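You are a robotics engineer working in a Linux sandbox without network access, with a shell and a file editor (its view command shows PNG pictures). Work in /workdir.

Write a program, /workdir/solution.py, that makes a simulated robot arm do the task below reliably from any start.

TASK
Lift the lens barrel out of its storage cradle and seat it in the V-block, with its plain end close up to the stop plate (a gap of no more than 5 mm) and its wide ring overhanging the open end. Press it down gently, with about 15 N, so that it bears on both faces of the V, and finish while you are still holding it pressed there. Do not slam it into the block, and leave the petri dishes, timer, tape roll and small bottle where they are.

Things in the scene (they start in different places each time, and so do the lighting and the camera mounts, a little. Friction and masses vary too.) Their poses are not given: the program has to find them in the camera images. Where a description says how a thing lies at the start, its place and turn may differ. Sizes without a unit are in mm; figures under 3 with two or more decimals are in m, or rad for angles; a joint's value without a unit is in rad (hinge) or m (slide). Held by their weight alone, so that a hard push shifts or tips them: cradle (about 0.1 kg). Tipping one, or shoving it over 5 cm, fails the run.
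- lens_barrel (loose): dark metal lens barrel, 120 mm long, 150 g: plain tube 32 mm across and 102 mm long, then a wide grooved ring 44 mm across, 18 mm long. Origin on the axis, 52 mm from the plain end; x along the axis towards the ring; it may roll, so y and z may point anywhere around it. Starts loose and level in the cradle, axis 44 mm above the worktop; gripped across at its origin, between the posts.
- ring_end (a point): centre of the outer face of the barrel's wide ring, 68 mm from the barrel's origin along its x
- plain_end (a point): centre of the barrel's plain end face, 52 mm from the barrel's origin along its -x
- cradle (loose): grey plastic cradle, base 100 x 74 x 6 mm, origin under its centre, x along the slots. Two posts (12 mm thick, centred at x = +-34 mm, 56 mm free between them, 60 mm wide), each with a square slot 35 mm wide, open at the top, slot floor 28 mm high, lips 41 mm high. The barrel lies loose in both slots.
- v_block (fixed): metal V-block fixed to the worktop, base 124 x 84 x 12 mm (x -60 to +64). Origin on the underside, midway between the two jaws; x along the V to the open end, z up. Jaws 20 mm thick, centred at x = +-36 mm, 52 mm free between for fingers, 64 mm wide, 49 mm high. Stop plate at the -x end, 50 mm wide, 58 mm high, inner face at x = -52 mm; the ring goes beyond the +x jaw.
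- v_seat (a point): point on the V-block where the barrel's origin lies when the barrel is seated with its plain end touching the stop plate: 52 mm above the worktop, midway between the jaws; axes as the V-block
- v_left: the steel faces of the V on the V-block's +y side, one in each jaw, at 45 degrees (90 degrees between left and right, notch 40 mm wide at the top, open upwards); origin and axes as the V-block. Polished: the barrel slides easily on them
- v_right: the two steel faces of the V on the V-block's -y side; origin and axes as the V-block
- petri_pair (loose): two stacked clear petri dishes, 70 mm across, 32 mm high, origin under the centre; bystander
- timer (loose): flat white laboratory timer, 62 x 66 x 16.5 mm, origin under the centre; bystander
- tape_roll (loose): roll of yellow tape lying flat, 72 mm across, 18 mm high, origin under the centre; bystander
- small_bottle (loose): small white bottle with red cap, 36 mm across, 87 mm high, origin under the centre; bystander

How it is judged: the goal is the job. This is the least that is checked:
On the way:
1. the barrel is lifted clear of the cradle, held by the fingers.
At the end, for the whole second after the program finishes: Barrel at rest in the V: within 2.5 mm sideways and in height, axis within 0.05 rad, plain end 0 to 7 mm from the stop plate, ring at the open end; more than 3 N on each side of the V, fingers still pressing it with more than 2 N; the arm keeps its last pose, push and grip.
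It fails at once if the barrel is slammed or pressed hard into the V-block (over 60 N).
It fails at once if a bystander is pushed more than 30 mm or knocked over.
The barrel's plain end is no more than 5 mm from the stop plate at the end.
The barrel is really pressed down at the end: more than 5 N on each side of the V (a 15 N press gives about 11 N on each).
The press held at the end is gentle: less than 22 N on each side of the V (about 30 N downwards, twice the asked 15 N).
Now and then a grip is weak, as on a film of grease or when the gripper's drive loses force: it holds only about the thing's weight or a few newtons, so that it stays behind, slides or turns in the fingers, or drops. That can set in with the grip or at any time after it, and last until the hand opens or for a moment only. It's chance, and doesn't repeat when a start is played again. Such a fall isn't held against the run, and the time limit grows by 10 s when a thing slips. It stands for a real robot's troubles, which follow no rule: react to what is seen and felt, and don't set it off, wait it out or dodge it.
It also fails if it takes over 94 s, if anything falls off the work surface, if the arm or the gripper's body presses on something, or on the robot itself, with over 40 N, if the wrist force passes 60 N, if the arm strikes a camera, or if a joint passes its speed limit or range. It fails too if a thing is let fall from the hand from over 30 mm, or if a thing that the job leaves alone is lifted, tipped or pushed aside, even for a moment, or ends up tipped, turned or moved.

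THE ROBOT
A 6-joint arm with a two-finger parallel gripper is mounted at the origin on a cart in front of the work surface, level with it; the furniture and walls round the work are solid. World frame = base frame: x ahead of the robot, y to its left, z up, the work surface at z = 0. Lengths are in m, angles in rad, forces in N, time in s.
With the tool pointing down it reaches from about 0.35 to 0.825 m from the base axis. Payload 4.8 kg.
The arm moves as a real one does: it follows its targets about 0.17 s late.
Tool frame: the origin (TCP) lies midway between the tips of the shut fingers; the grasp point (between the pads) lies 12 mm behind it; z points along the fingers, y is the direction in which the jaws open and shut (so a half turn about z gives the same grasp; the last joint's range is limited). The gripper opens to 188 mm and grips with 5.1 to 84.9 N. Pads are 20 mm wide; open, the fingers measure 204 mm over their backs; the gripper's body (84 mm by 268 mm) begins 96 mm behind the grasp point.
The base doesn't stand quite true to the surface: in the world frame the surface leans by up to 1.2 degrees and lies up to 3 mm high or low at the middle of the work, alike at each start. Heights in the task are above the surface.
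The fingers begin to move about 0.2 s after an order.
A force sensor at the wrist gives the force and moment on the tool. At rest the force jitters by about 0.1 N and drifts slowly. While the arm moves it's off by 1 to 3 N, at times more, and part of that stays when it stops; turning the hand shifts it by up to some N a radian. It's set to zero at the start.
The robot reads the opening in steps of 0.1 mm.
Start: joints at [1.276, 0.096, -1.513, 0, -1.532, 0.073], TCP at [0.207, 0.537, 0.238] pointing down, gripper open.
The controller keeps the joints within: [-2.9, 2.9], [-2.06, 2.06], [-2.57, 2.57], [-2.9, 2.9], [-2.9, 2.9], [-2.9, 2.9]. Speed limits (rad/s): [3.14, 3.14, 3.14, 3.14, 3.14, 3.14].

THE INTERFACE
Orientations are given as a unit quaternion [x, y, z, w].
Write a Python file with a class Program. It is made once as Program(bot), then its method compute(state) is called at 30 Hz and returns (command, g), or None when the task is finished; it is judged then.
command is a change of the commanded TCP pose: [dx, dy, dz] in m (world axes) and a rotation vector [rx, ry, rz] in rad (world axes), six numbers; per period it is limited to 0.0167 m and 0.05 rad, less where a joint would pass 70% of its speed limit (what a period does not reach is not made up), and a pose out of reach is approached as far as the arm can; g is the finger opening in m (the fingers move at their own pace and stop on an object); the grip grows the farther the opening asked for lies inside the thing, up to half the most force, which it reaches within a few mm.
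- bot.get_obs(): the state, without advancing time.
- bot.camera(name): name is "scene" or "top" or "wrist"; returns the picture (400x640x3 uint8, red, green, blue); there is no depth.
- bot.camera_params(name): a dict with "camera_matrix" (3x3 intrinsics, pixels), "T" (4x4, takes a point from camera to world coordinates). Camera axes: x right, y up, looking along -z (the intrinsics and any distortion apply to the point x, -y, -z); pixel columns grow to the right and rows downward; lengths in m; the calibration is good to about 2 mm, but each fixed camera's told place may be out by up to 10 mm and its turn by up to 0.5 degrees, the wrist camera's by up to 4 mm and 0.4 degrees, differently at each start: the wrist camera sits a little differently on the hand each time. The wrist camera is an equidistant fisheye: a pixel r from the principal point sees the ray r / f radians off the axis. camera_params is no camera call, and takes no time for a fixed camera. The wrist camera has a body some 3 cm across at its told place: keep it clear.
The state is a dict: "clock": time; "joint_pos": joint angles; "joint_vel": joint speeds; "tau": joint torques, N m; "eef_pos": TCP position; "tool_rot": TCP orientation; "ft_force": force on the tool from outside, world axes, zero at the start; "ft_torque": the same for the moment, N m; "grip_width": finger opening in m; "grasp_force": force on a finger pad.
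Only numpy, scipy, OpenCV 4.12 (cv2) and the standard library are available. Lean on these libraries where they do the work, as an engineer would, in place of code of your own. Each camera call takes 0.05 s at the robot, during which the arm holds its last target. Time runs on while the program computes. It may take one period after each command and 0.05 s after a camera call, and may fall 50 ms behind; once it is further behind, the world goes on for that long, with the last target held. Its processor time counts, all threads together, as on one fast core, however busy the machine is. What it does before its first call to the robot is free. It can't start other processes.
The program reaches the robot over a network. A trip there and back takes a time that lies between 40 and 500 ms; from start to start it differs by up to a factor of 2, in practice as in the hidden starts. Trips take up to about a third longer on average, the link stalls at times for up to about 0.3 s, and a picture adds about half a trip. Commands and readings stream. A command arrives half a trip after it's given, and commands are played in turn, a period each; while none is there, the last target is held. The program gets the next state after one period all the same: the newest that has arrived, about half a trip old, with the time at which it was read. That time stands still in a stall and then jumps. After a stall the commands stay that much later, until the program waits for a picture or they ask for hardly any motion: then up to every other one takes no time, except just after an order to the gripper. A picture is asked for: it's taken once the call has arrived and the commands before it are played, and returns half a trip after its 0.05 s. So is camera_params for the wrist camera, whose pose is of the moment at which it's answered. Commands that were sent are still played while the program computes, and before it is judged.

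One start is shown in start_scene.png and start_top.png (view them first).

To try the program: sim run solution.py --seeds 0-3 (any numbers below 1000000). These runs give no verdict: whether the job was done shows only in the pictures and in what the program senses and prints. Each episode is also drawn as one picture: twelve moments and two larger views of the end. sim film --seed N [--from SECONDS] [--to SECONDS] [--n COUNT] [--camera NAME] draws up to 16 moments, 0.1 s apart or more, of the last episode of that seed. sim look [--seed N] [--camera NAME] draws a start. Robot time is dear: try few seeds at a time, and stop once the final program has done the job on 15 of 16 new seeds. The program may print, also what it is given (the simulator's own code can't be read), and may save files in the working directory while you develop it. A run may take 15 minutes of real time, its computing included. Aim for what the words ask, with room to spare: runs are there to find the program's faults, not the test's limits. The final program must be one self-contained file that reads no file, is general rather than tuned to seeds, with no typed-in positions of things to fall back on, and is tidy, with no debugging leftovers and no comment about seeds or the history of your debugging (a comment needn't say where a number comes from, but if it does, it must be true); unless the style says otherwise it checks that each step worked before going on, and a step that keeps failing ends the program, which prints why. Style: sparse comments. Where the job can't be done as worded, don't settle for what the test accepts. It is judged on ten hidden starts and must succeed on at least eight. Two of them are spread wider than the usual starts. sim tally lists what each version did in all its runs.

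```bash
cd /workdir; ls -la; sim --help; nproc; python3 -V
```

View /workdir/start_scene.png

View /workdir/start_top.png

```text
total 828
drwxr-xr-x  3 agent agent   4096 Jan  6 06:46 .
drwxr-xr-x 23 root  root    4096 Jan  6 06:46 ..
drwxr-xr-x  2 agent agent   4096 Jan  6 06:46 pics
-rw-r--r--  1 agent agent 413485 Jan  1  1970 start_scene.png
-rw-r--r--  1 agent agent 420086 Jan  1  1970 start_top.png
usage: sim [-h] {run,look,film,tally} ...

positional arguments:
  {run,look,film,tally}

options:
  -h, --help            show this help message and exit
4
Python 3.13.15
```

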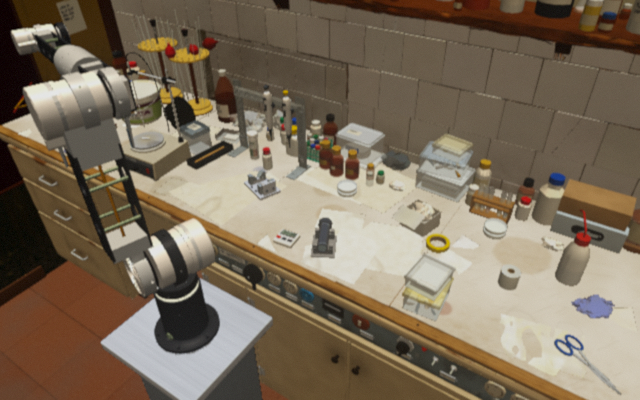

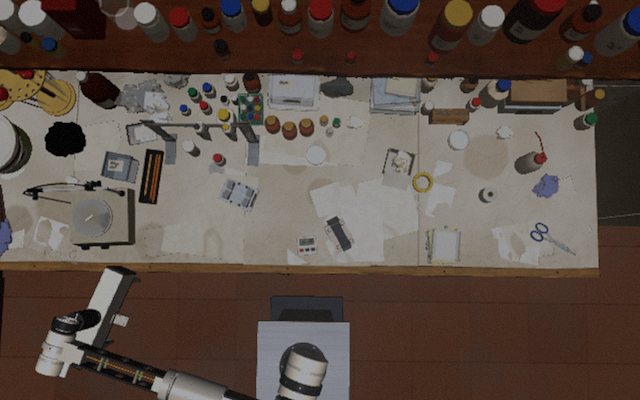

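```bash
cd /workdir; for c in run look film tally; do sim $c --help; done; ls pics; python3 -c "import cv2,scipy,numpy;print(cv2.__version__,scipy.__version__,numpy.__version__)"; pip list 2>/dev/null
```

```bash
cd /workdir; for s in 0 1 2 3 4 5; do sim look --seed $s --camera top; done; sim look --seed 0 --camera wrist; ls pics
```

```text
usage: sim run [-h] [--seeds SEEDS] [--film] program

positional arguments:
  program

options:
  -h, --help     show this help message and exit
  --seeds SEEDS
  --film
usage: sim look [-h] [--seed SEED] [--camera CAMERA]

options:
  -h, --help       show this help message and exit
  --seed SEED
  --camera CAMERA
usage: sim film [-h] [--seed SEED] [--from START] [--to STOP] [--n N]
                [--camera CAMERA]

options:
  -h, --help       show this help message and exit
  --seed SEED
  --from START
  --to STOP
  --n N
  --camera CAMERA
usage: sim tally [-h] [program]

positional arguments:
  program

options:
  -h, --help  show this help message and exit
4.12.0 1.16.1 2.3.5
```

```text
picture: /workdir/pics/look_1.png
picture: /workdir/pics/look_2.png
picture: /workdir/pics/look_3.png
picture: /workdir/pics/look_4.png
picture: /workdir/pics/look_5.png
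picture: /workdir/pics/look_6.png
picture: /workdir/pics/look_7.png
look_1.png
look_2.png
look_3.png
look_4.png
look_5.png
look_6.png
look_7.png
```

```bash
cd /workdir; python3 -c "
import cv2,numpy as np
im=[cv2.imread(f'pics/look_{i}.png') for i in range(1,7)]
print(im[0].shape)
im=[cv2.resize(i[100:290,150:490],None,fx=2.4,fy=2.4,interpolation=cv2.INTER_CUBIC) for i in im]
cv2.imwrite('m.png',np.vstack([np.hstack(im[i:i+2]) for i in (0,2,4)]))"
```

View /workdir/m.png

View /workdir/pics/look_7.png

```text
(400, 640, 3)
```

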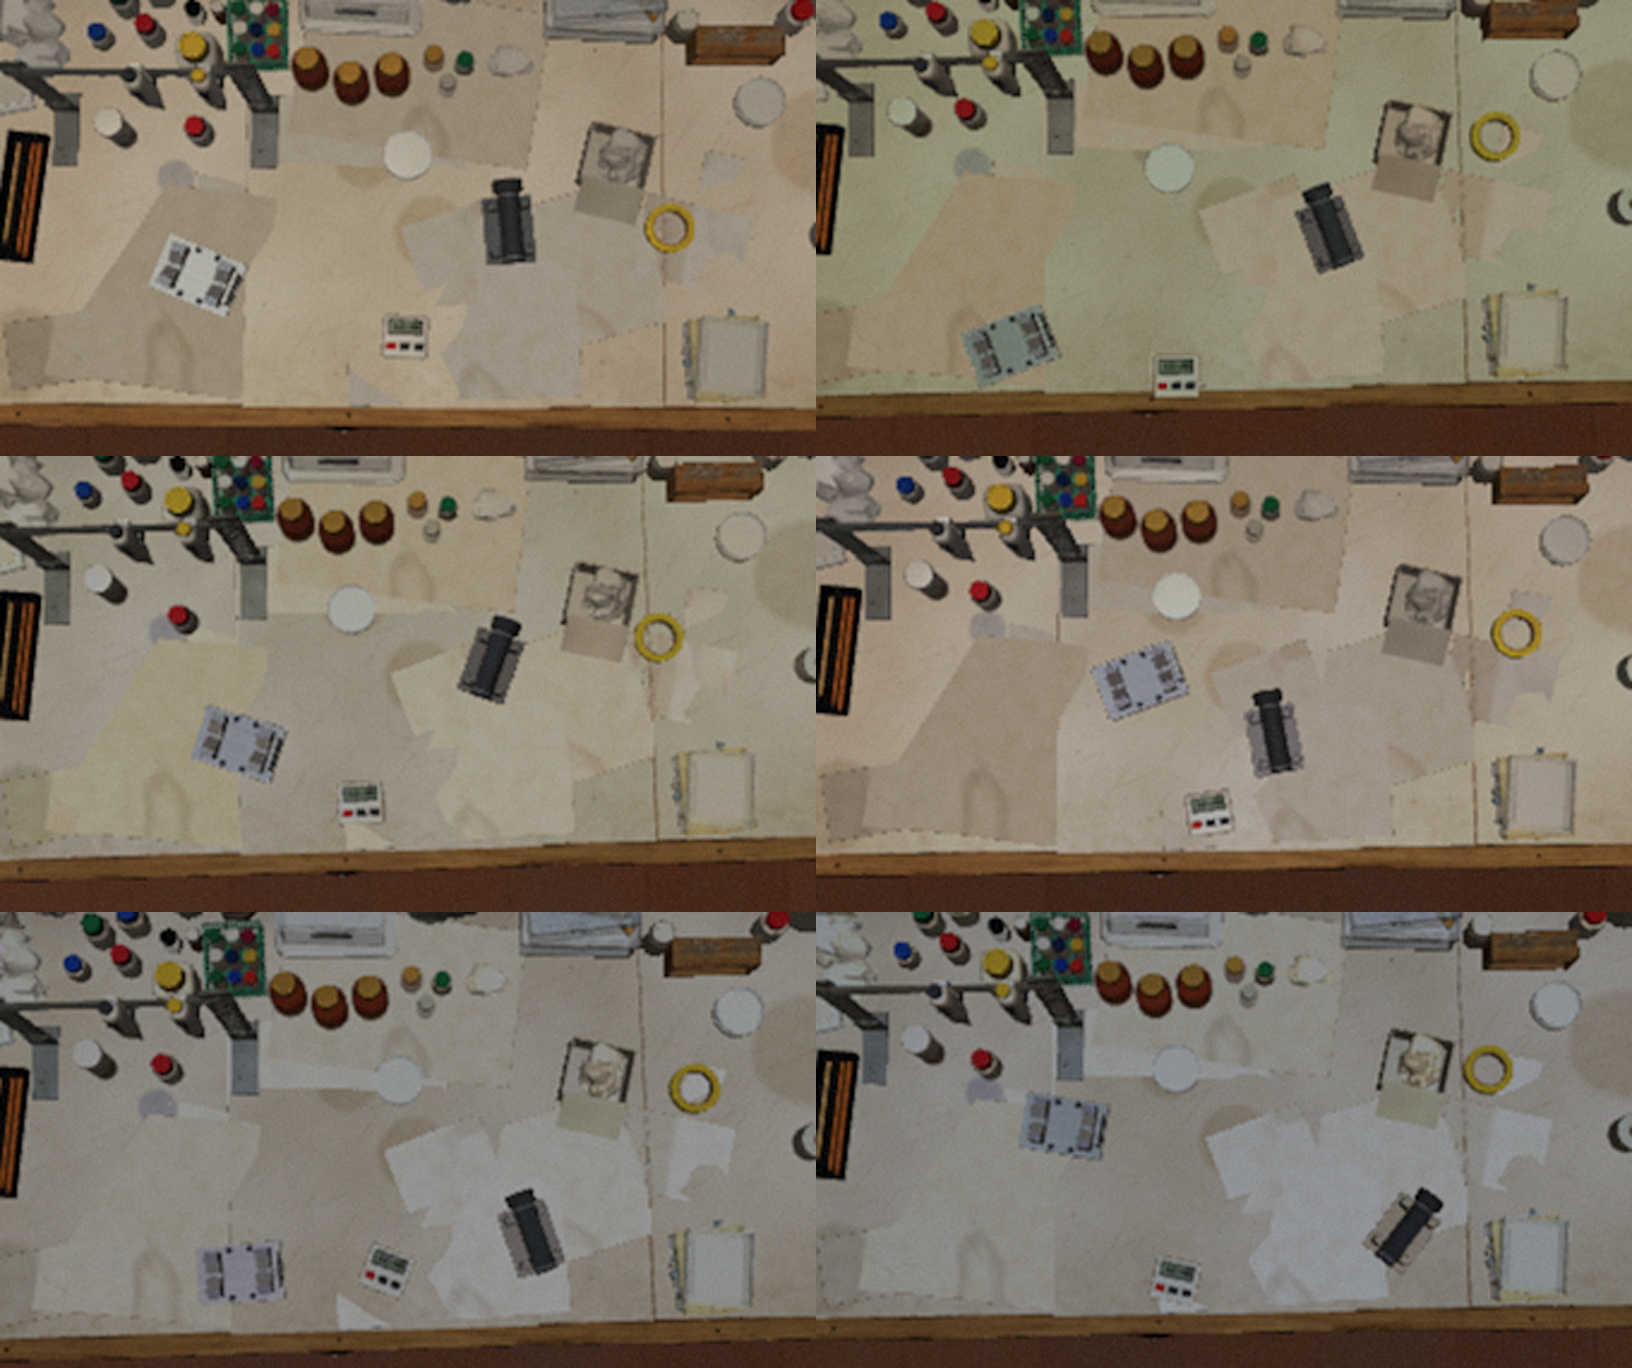

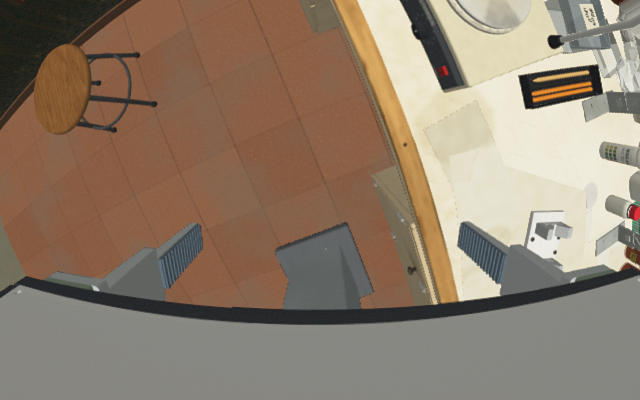

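```bash
cd /workdir; mkdir -p d; cat > probe.py <<'E'
import numpy as np, cv2, pickle, time
np.set_printoptions(precision=4,suppress=True)
class Program:
    def __init__(s,bot):
        s.bot=bot
    def compute(s,st):
        print(st); o={'st':st}
        for c in ('top','scene','wrist'):
            p=s.bot.camera_params(c); print(c,p); o[c]=(s.bot.camera(c),p); print(s.bot.get_obs()['clock'])
        pickle.dump(o,open('d/p%d.pkl'%(time.time()*1000),'wb'))
        return None
E
sim run probe.py --seeds 0-1; ls d
```

```text
seed 0: ran (3.22 s)
  peaks (forces smoothed over 0.04 s; joint_speed as a share of its limit): {'wrist_N': 0.12, 'joint_speed': 0.0}
  printed:
    {'clock': 0.0, 'joint_pos': array([ 1.2722,  0.1013, -1.5132,  0.0046, -1.5286,  0.0732]), 'joint_vel': array([-0.001 , -0.0005, -0.0005, -0.0033, -0.0026,  0.0001]), 'tau': array([  0.3825, -22.8117,  25.7306,  -1.1955,  -0.2706,   0.0074]), 'eef_pos': array([0.2075, 0.5374, 0.2353]), 'tool_rot': array([ 0.8257,  0.5642, -0.002 , -0.0013]), 'ft_force': array([0., 0., 0.]), 'ft_torque': array([-0.0001, -0.0008,  0.0005]), 'grasp_force': 0.0, 'grip_width': 0.188136}
    top {'camera_matrix': array([[521.7225,   0.    , 320.9361],
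           [  0.    , 521.7225, 205.0038],
           [  0.    ,   0.    ,   1.    ]]), 'T': array([[-0.0002,  0.9942, -0.1076,  0.3764],
           [-1.    , -0.0004, -0.0022, -0.0325],
           [-0.0023,  0.1076,  0.9942,  1.8351],
           [ 0.    ,  0.    ,  0.    ,  1.    ]])}
    0.35
    scene {'camera_matrix': array([[483.4842,   0.    , 322.432 ],
           [  0.    , 483.4842, 199.9975],
           [  0.    ,   0.    ,   1.    ]]), 'T': array([[ 0.5515,  0.5123, -0.6584, -0.4666],
           [-0.8338,  0.3163, -0.4524, -0.7522],
           [-0.0235,  0.7985,  0.6016,  0.9843],
           [ 0.    ,  0.    ,  0.    ,  1.    ]])}
    0.8917
    wrist {'camera_matrix': array([[309.7069,   0.    , 318.6634],
           [  0.    , 309.7069, 196.0565],
           [  0.    ,   0.    ,   1.    ]]), 'T': array([[ 0.9313,  0.3529,  0.0906,  0.2281],
           [-0.3643,  0.9055,  0.2176,  0.6109],
           [-0.0052, -0.2357,  0.9718,  0.4379],
           [ 0.    ,  0.    ,  0.    ,  1.    ]])}
    1.7667
seed 1: ran (3.38 s)
  peaks (forces smoothed over 0.04 s; joint_speed as a share of its limit): {'wrist_N': 0.12, 'joint_speed': 0.0}
  printed:
    {'clock': 0.0, 'joint_pos': array([ 1.2722,  0.1013, -1.5133,  0.0046, -1.5286,  0.0732]), 'joint_vel': array([-0.0025,  0.0006, -0.0002, -0.0025,  0.0016,  0.0019]), 'tau': array([  0.3864, -22.835 ,  25.7394,  -1.1929,  -0.2509,   0.0168]), 'eef_pos': array([0.2075, 0.5374, 0.2353]), 'tool_rot': array([ 0.8257,  0.5641, -0.002 , -0.0013]), 'ft_force': array([0., 0., 0.]), 'ft_torque': array([0.0097, 0.0065, 0.0037]), 'grasp_force': 0.0, 'grip_width': 0.188136}
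    top {'camera_matrix': array([[521.7225,   0.    , 320.9361],
           [  0.    , 521.7225, 205.0038],
           [  0.    ,   0.    ,   1.    ]]), 'T': array([[-0.0191,  0.9958, -0.0898,  0.3714],
           [-0.9998, -0.0194, -0.002 , -0.0416],
           [-0.0037,  0.0897,  0.996 ,  1.8273],
           [ 0.    ,  0.    ,  0.    ,  1.    ]])}
    0.3833
    scene {'camera_matrix': array([[483.4842,   0.    , 322.432 ],
           [  0.    , 483.4842, 199.9975],
           [  0.    ,   0.    ,   1.    ]]), 'T': array([[ 0.5654,  0.4901, -0.6634, -0.4487],
           [-0.8248,  0.3377, -0.4535, -0.7326],
           [ 0.0018,  0.8036,  0.5952,  0.9835],
           [ 0.    ,  0.    ,  0.    ,  1.    ]])}
    0.9667
    wrist {'camera_matrix': array([[309.7069,   0.    , 318.6634],
           [  0.    , 309.7069, 196.0565],
           [  0.    ,   0.    ,   1.    ]]), 'T': array([[ 0.9313,  0.3529,  0.0906,  0.2281],
           [-0.3643,  0.9055,  0.2176,  0.6109],
           [-0.0052, -0.2357,  0.9718,  0.4379],
           [ 0.    ,  0.    ,  0.    ,  1.    ]])}
    1.9
2 run
p1799218043473.pkl
p1799218043812.pkl
```

```bash
cd /workdir; for s in $(seq 6 35); do sim look --seed $s --camera top >/dev/null; done; ls pics | wc -l; mkdir -p tops; for s in 0 1 2 3 4 5; do cp pics/look_$((s+1)).png tops/$s.png; done; for s in $(seq 6 35); do cp pics/look_$((s+2)).png tops/$s.png; done
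cat > v1.py <<'E'
import cv2,numpy as np,pickle,glob
o=pickle.load(open(sorted(glob.glob('d/p*'))[0],'rb'))
p=o['top'][1];K,T=p['camera_matrix'],p['T']
def rect(im,z=0.02,r=0.0025):
    X,Y=np.meshgrid(np.arange(0.95,0.3,-r),np.arange(0.5,-0.5,-r),indexing='ij')
    P=(np.stack([X,Y,X*0+z],-1)-T[:3,3])@T[:3,:3]
    u=K[0,0]*P[...,0]/-P[...,2]+K[0,2];v=K[1,1]*P[...,1]/P[...,2]+K[1,2]
    return cv2.remap(im,u.astype('f4'),v.astype('f4'),cv2.INTER_CUBIC)
ims=[rect(cv2.imread(f'tops/{s}.png')) for s in range(6,30)]
cv2.imwrite('m.png',np.vstack([np.hstack(ims[i:i+4]) for i in range(0,24,4)]))
E
python3 v1.py
```

View /workdir/m.png

```text
37
```

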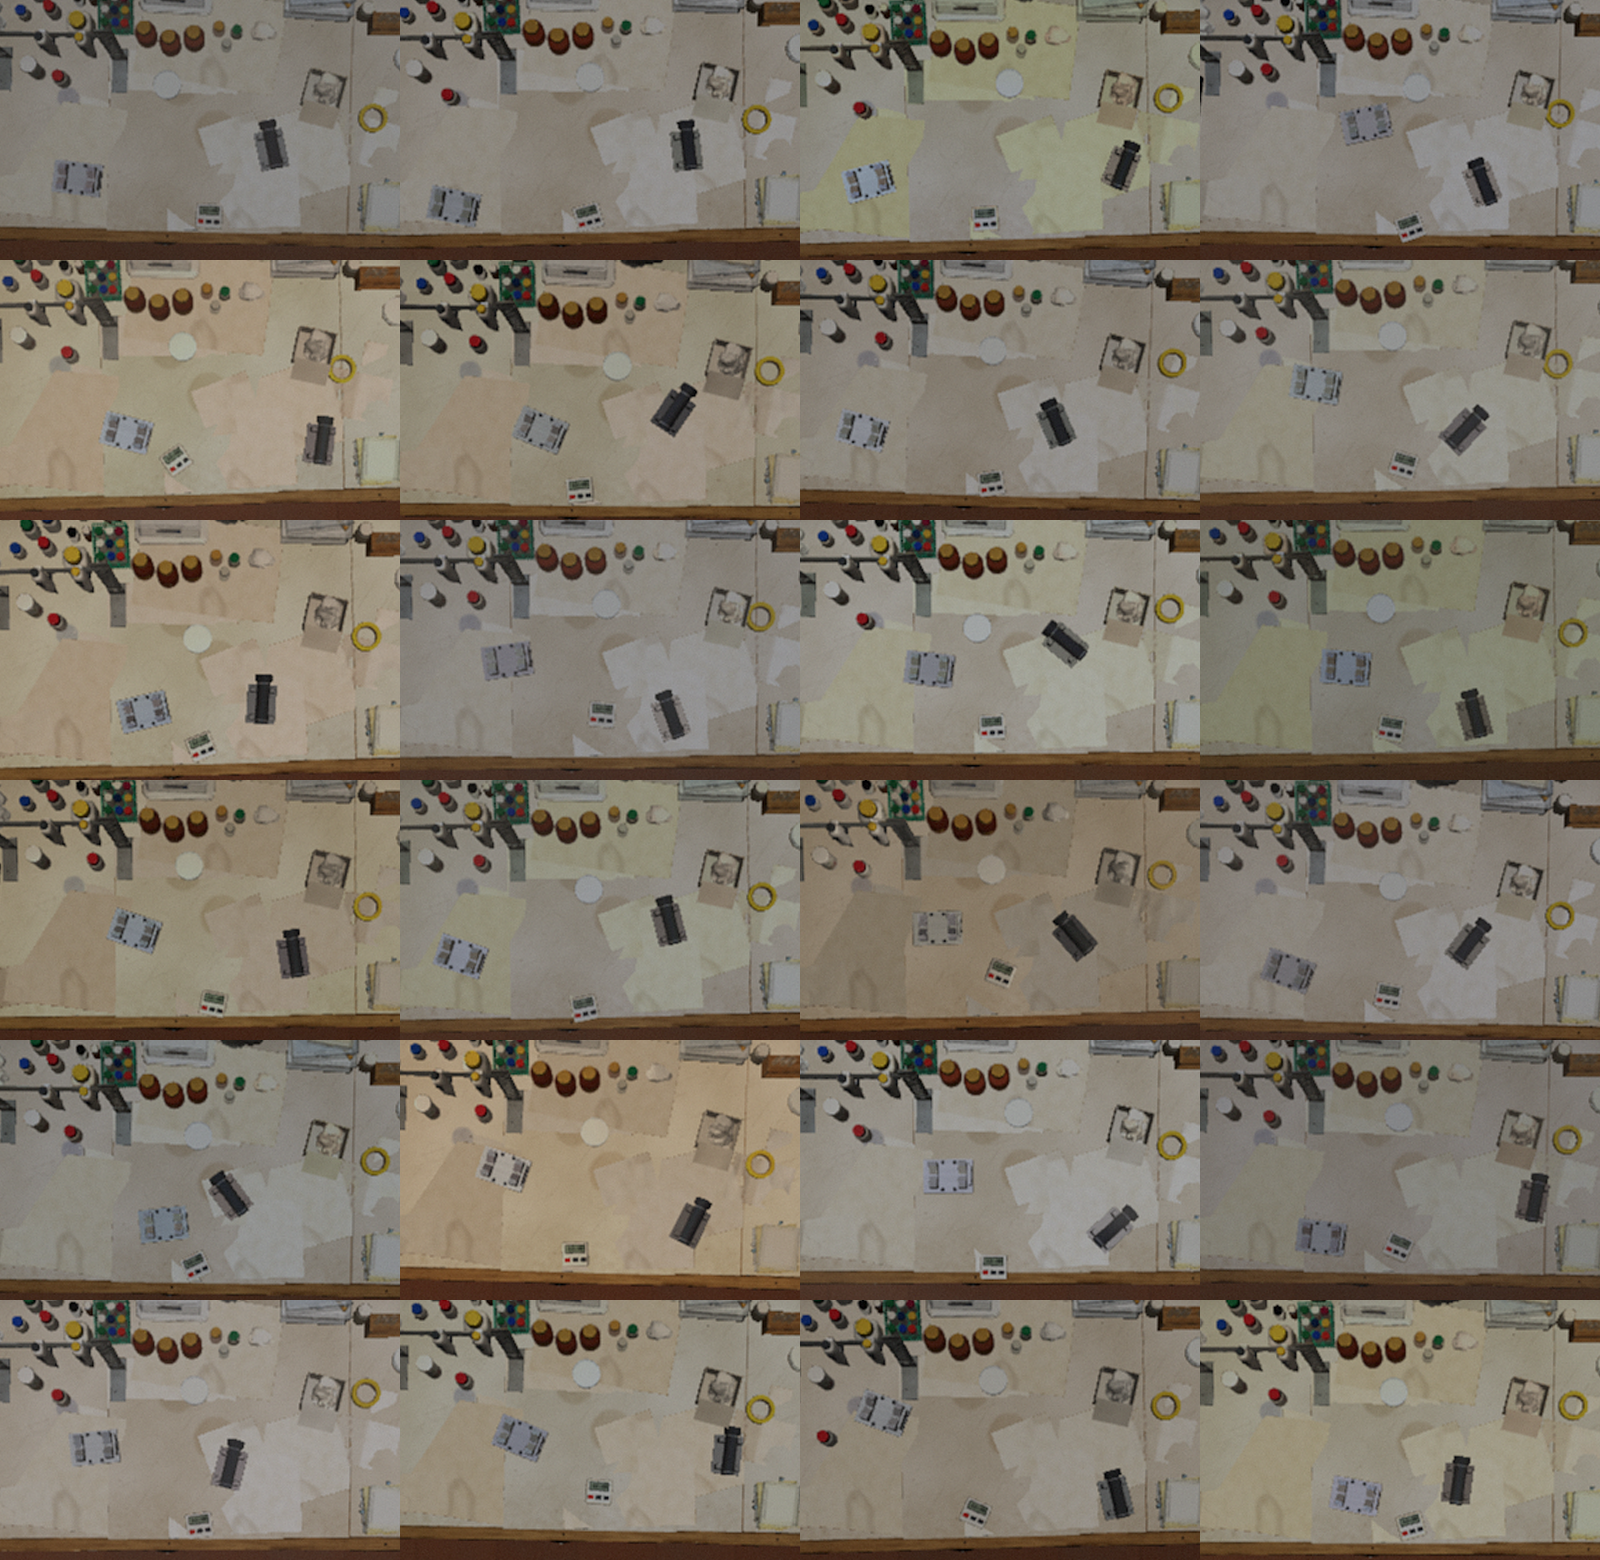

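```bash
cd /workdir; cat > probe2.py <<'E'
import numpy as np, cv2, pickle, time
from scipy.spatial.transform import Rotation as Rot
np.set_printoptions(precision=4,suppress=True,linewidth=200)
def down(y): return Rot.from_euler('z',y)*Rot.from_euler('x',np.pi)
class Program:
    def __init__(s,bot):
        s.bot=bot; s.gen=None; s.g=0.188; s.log=[]; s.shots=[]
    def compute(s,st):
        s.st=st
        if s.gen is None:
            s.p=st['eef_pos'].copy(); s.R=Rot.from_quat(st['tool_rot']); s.gen=s.run()
        s.log.append((dict(st),s.p.copy(),s.R.as_quat(),s.g))
        try: return next(s.gen),s.g
        except StopIteration:
            pickle.dump((s.log,s.shots),open('d/q0.pkl','wb')); return None
    def move(s,p,R,v=0.3):
        p=np.array(p);p0=s.p.copy();R0=s.R;rv=(R*R0.inv()).as_rotvec()
        n=int(30*max(np.linalg.norm(p-p0)/v*1.57,np.linalg.norm(rv)/1.2*1.57,0.4))
        for i in range(1,n+1):
            a=.5-.5*np.cos(np.pi*i/n); q=p0+a*(p-p0);Q=Rot.from_rotvec(a*rv)*R0
            c=np.r_[q-s.p,(Q*s.R.inv()).as_rotvec()]; s.p,s.R=q,Q
            yield c
    def wait(s,n):
        for _ in range(n): yield np.zeros(6)
    def shot(s):
        yield from s.wait(20)
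        im=s.bot.camera('wrist');p=s.bot.camera_params('wrist');st=s.bot.get_obs()
        s.shots.append((im,p,st)); print(st['clock'],st['eef_pos']-s.p,(Rot.from_quat(st['tool_rot'])*s.R.inv()).as_rotvec(),st['ft_force'],st['ft_torque'],st['joint_pos'],st['grip_width'])
    def run(s):
        p=s.bot.camera_params('top');K,T=p['camera_matrix'],p['T']
        def bp(u,v,z):
            d=T[:3,:3]@np.array([(u-K[0,2])/K[0,0],-(v-K[1,2])/K[1,1],-1]);return T[:3,3]+d*(z-T[2,3])/d[2]
        V=bp(232.5,214.6,.03);B=bp(361.7,193.7,.04);print(V,B)
        yv=np.radians(67)
        yield from s.shot()
        s.g=0.07
        yield from s.move([V[0],V[1],.22],down(yv)); yield from s.shot()
        yield from s.move([V[0],V[1],.11],down(yv)); yield from s.shot()
        yield from s.move([V[0]-.05*np.cos(yv),V[1]-.05*np.sin(yv),.11],down(yv)); yield from s.shot()
        s.g=0.11
        yield from s.move([V[0]-.03,V[1],.11],down(0)); yield from s.shot()
        yield from s.move([B[0]-.03,B[1],.12],down(0)); yield from s.shot()
        s.g=0.06
        yield from s.move([B[0],B[1],.085],down(0)); yield from s.shot()
        s.g=0.032
        yield from s.move([B[0]-.1,B[1],.2],down(0)); yield from s.shot()
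        s.g=0.0
        yield from s.wait(10);yield from s.shot()
E
sim run probe2.py --seeds 0; python3 -c "
import pickle,cv2,numpy as np
l,s=pickle.load(open('d/q0.pkl','rb'))
im=[x[0][...,::-1] for x in s[1:]]
cv2.imwrite('m.png',np.vstack([np.hstack(im[i:i+2]) for i in (0,2,4,6)]))"
```

View /workdir/m.png

```text
seed 0: ran (23.57 s)
  peaks (forces smoothed over 0.04 s; joint_speed as a share of its limit): {'wrist_N': 3.81, 'joint_speed': 0.41}
  printed:
    [0.5384 0.2789 0.03  ] [ 0.6101 -0.1698  0.04  ]
    1.3167 [0.     0.0001 0.0001] [ 0.0002 -0.     -0.    ] [-0.0439 -0.1743 -0.091 ] [-0.0133 -0.0029  0.0037] [ 1.2722  0.1013 -1.5131  0.0046 -1.5286  0.0732] 0.18803199999999998
    5.0833 [-0.0007 -0.0009  0.0031] [-0.0001 -0.0048  0.0042] [-0.2222  0.3493 -0.1236] [0.0081 0.017  0.0002] [ 0.5479  0.1731 -1.4579 -0.0026 -1.5066 -0.6255] 0.069992
    7.275 [-0.0007 -0.0009  0.0031] [-0.     -0.0048  0.0041] [-0.146   0.4238 -0.0992] [ 0.0062  0.0296 -0.0056] [ 0.5479  0.2186 -1.6138 -0.0026 -1.3051 -0.6249] 0.069992
    9.2083 [-0.0004 -0.0008  0.0031] [ 0.0008 -0.0053  0.0035] [-0.4262 -0.1692 -0.1035] [-0.0012  0.0094  0.0036] [ 0.4958  0.1239 -1.7205 -0.0019 -1.2921 -0.6765] 0.069992
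    12.1583 [-0.0007 -0.0008  0.0031] [-0.0044 -0.0018  0.0037] [ 0.4179 -0.398  -0.2739] [-0.0148 -0.0153  0.0059] [ 0.5764  0.1566 -1.6848 -0.0048 -1.3011  0.574 ] 0.11003199999999999
    16.0417 [-0.0007 -0.0009  0.0031] [-0.0045 -0.0017  0.0044] [ 0.3825 -0.6061  0.0393] [-0.0252 -0.0059  0.0065] [-0.2147  0.2102 -1.6045 -0.0041 -1.3242 -0.2181] 0.11003199999999999
    18.0 [-0.0006 -0.0009  0.0032] [-0.0045 -0.0021  0.0042] [ 0.3542 -0.5806 -0.0348] [-0.0186 -0.0021 -0.0001] [-0.2045  0.3064 -1.5575 -0.0041 -1.2747 -0.2075] 0.060008
    20.2667 [-0.0005 -0.0012  0.0031] [-0.0048 -0.0025  0.0039] [ 0.6004 -0.2665  0.0723] [-0.0114 -0.0207 -0.008 ] [-0.2429  0.0023 -1.6769 -0.0041 -1.4588 -0.2464] 0.032032
    22.1 [-0.0007 -0.0009  0.0031] [-0.0041 -0.002   0.0038] [ 0.621  -0.1287  0.1934] [-0.0333 -0.0195 -0.0029] [-0.243   0.0023 -1.6769 -0.0035 -1.4595 -0.2464] 0.000416
seed 0 drawn, picture: /workdir/pics/film_3_0.png
1 run
```

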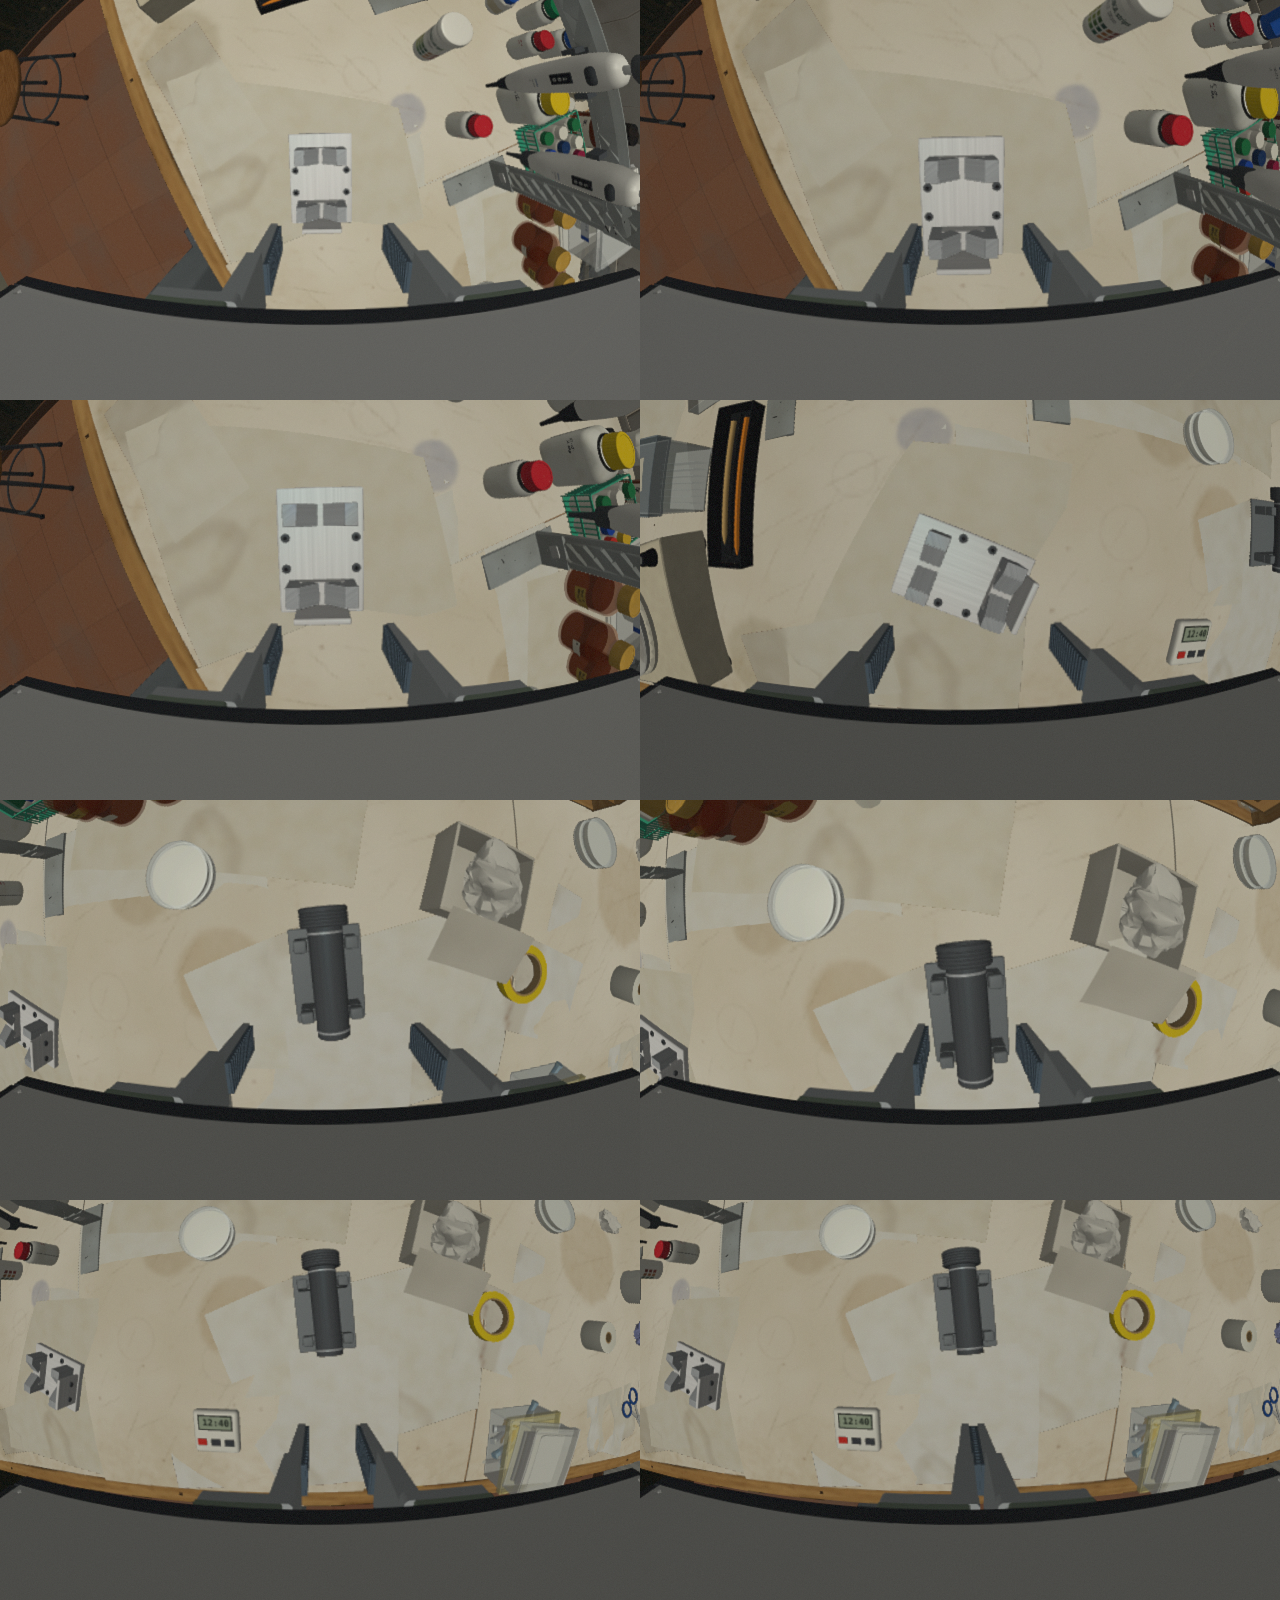

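```bash
cd /workdir; python3 -c "
import pickle,cv2,numpy as np
np.set_printoptions(precision=4,suppress=True,linewidth=200)
l,s=pickle.load(open('d/q0.pkl','rb'))
def c(i,x,y): return cv2.resize(s[i][0][y-90:y+90,x-90:x+90,::-1],None,fx=4,fy=4,interpolation=cv2.INTER_CUBIC)
cv2.imwrite('m.png',np.vstack([np.hstack([c(2,322,205),c(4,325,175)]),np.hstack([c(5,325,175),c(6,328,215)])]))
from scipy.spatial.transform import Rotation as R
for st,p,q,g in l[15:150:3]: print(round(st['clock'],3),p,st['eef_pos'],st['ft_force'],g,round(st['grip_width'],4))
for im,p,st in s:
  M=np.eye(4);M[:3,:3]=R.from_quat(st['tool_rot']).as_matrix();M[:3,3]=st['eef_pos'];print((np.linalg.inv(M)@p['T'])[:3].ravel())
"
```

View /workdir/m.png

View /workdir/pics/film_3_0.png

```text
0.35 [0.2075 0.5374 0.2353] [0.2075 0.5375 0.2354] [-0.0165  0.0651  0.0996] 0.188 0.1881
0.433 [0.2075 0.5374 0.2353] [0.2075 0.5375 0.2354] [-0.0123 -0.1807 -0.0133] 0.188 0.188
1.333 [0.2076 0.5373 0.2353] [0.2075 0.5375 0.2354] [-0.0498 -0.1197 -0.0208] 0.07 0.188
1.408 [0.2105 0.535  0.2352] [0.2074 0.5375 0.2354] [ 0.1216 -0.0761 -0.043 ] 0.07 0.188
1.483 [0.2168 0.5301 0.2349] [0.2075 0.5375 0.2354] [-0.0521 -0.1398  0.0137] 0.07 0.188
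1.658 [0.2264 0.5226 0.2345] [0.2075 0.5375 0.2354] [ 0.1104 -0.1347  0.0378] 0.07 0.188
1.742 [0.2391 0.5127 0.2339] [0.2075 0.5375 0.2354] [ 0.0261 -0.1074  0.0898] 0.07 0.188
1.85 [0.2545 0.5007 0.2332] [0.2077 0.5374 0.2354] [ 0.1176  0.2928 -0.3901] 0.07 0.1871
1.942 [0.2725 0.4866 0.2323] [0.2104 0.5362 0.2375] [0.4832 0.8305 0.2961] 0.07 0.1712
2.025 [0.2925 0.471  0.2314] [0.2144 0.5322 0.2383] [-0.1399  0.7596 -0.4906] 0.07 0.1519
2.108 [0.3142 0.454  0.2304] [0.2211 0.5258 0.238 ] [-0.784   0.8654  0.0192] 0.07 0.132
2.233 [0.3372 0.436  0.2293] [0.2382 0.5118 0.2372] [-0.9398  0.9897  0.2069] 0.07 0.1017
2.3 [0.3609 0.4175 0.2282] [0.2487 0.5031 0.2368] [-0.4352  1.4848  0.649 ] 0.07 0.0856
2.4 [0.3849 0.3988 0.2271] [0.2661 0.4896 0.2361] [-0.4811  0.2615 -0.9983] 0.07 0.072
2.542 [0.4086 0.3802 0.226 ] [0.2942 0.4679 0.2348] [-2.1604  0.1262  0.1875] 0.07 0.0701
2.6 [0.4316 0.3623 0.2249] [0.3068 0.4582 0.2343] [-0.8569 -0.6823 -0.4139] 0.07 0.07
2.7 [0.4533 0.3453 0.2239] [0.3293 0.4407 0.2333] [-0.5127  1.1343 -1.2161] 0.07 0.07
2.833 [0.4734 0.3296 0.223 ] [0.3605 0.4163 0.2326] [ 0.267   1.4848 -0.0311] 0.07 0.07
2.958 [0.4913 0.3156 0.2222] [0.3888 0.3916 0.2309] [-0.488   0.4861  0.2238] 0.07 0.07
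3.058 [0.5068 0.3035 0.2215] [0.4075 0.375  0.2298] [-4.7501  4.8037  0.1048] 0.07 0.07
3.15 [0.5194 0.2937 0.2209] [0.4233 0.3636 0.2291] [-1.5484  1.8671 -0.8109] 0.07 0.07
3.2 [0.529  0.2862 0.2204] [0.4333 0.3563 0.2286] [-0.5957 -0.0441 -0.2012] 0.07 0.07
3.333 [0.5353 0.2813 0.2201] [0.4622 0.3326 0.2273] [ 0.6583 -0.7882 -0.832 ] 0.07 0.07
3.45 [0.5382 0.279  0.22  ] [0.4843 0.3145 0.2263] [-0.9194  0.6251  0.8485] 0.07 0.07
3.525 [0.5384 0.2789 0.22  ] [0.4967 0.3045 0.2258] [ 1.1112 -0.4068 -0.9109] 0.07 0.07
3.625 [0.5384 0.2789 0.22  ] [0.5107 0.2937 0.2251] [-0.2603 -0.9711 -1.4396] 0.07 0.07
3.75 [0.5384 0.2789 0.22  ] [0.5246 0.2847 0.2243] [ 0.2437 -0.0822 -0.5252] 0.07 0.07
3.8 [0.5384 0.2789 0.22  ] [0.5286 0.2822 0.224 ] [ 0.6197 -0.5732  0.2906] 0.07 0.07
3.95 [0.5384 0.2789 0.22  ] [0.5357 0.2781 0.2233] [ 0.0336  0.2049 -0.3371] 0.07 0.07
4.0 [0.5384 0.2789 0.22  ] [0.5366 0.2777 0.2233] [-0.4742  0.4003 -0.1663] 0.07 0.07
4.1 [0.5384 0.2789 0.22  ] [0.5374 0.2776 0.2232] [-0.0801  0.0478 -0.0436] 0.07 0.07
5.275 [0.5384 0.2789 0.2118] [0.5377 0.2779 0.2231] [-0.26    0.3168 -0.1521] 0.07 0.07
5.342 [0.5384 0.2789 0.1895] [0.5377 0.2779 0.2231] [-0.2177  0.2945 -0.0856] 0.07 0.07
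5.408 [0.5384 0.2789 0.1599] [0.5377 0.2779 0.2231] [-0.252   0.4088 -0.1624] 0.07 0.07
5.567 [0.5384 0.2789 0.1319] [0.5379 0.2781 0.2231] [-0.7767 -0.1387  0.0876] 0.07 0.07
5.667 [0.5384 0.2789 0.1137] [0.5403 0.2795 0.2205] [1.2178 0.3881 3.4926] 0.07 0.07
5.733 [0.5384 0.2789 0.11  ] [0.5397 0.2791 0.2115] [ 0.6514 -0.5122  1.3586] 0.07 0.07
5.85 [0.5384 0.2789 0.11  ] [0.5395 0.2791 0.1892] [ 0.7207 -0.1161 -0.1731] 0.07 0.07
5.958 [0.5384 0.2789 0.11  ] [0.5386 0.2785 0.1686] [ 0.456  -0.1406  2.0232] 0.07 0.07
6.058 [0.5384 0.2789 0.11  ] [0.5393 0.279  0.1472] [ 0.7309  0.4764 -0.4842] 0.07 0.07
6.175 [0.5384 0.2789 0.11  ] [0.5384 0.2784 0.1252] [-0.5985 -0.1793 -0.4995] 0.07 0.07
6.242 [0.5384 0.2789 0.11  ] [0.5381 0.2783 0.1189] [-0.7492 -0.1793 -1.2051] 0.07 0.07
6.358 [0.5384 0.2789 0.11  ] [0.5383 0.2784 0.1152] [-0.0306  0.2492 -0.2841] 0.07 0.07
7.333 [0.5371 0.2758 0.11  ] [0.5377 0.278  0.1131] [-0.2063  0.4164 -0.0677] 0.07 0.07
7.425 [0.5311 0.2618 0.11  ] [0.5377 0.278  0.1131] [-0.2286  0.4041 -0.114 ] 0.07 0.07
[-0.0009  0.9722  0.234   0.0755  1.      0.0007  0.0009 -0.0084  0.0007  0.234  -0.9722 -0.2026]
[-0.0009  0.9722  0.234   0.0755  1.      0.0007  0.0009 -0.0084  0.0007  0.234  -0.9722 -0.2026]
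[-0.0009  0.9722  0.234   0.0755  1.      0.0007  0.0009 -0.0084  0.0008  0.234  -0.9722 -0.2026]
[-0.0009  0.9722  0.234   0.0756  1.      0.0007  0.0009 -0.0084  0.0007  0.234  -0.9722 -0.2026]
[-0.0009  0.9722  0.234   0.0755  1.      0.0007  0.0009 -0.0084  0.0007  0.234  -0.9722 -0.2026]
[-0.0009  0.9722  0.234   0.0755  1.      0.0007  0.0009 -0.0084  0.0007  0.234  -0.9722 -0.2026]
[-0.0009  0.9722  0.234   0.0755  1.      0.0007  0.0009 -0.0084  0.0007  0.234  -0.9722 -0.2026]
[-0.0009  0.9723  0.2339  0.0755  1.      0.0007  0.0009 -0.0084  0.0007  0.2339 -0.9723 -0.2026]
[-0.0009  0.9722  0.234   0.0755  1.      0.0007  0.001  -0.0084  0.0008  0.234  -0.9722 -0.2026]
```

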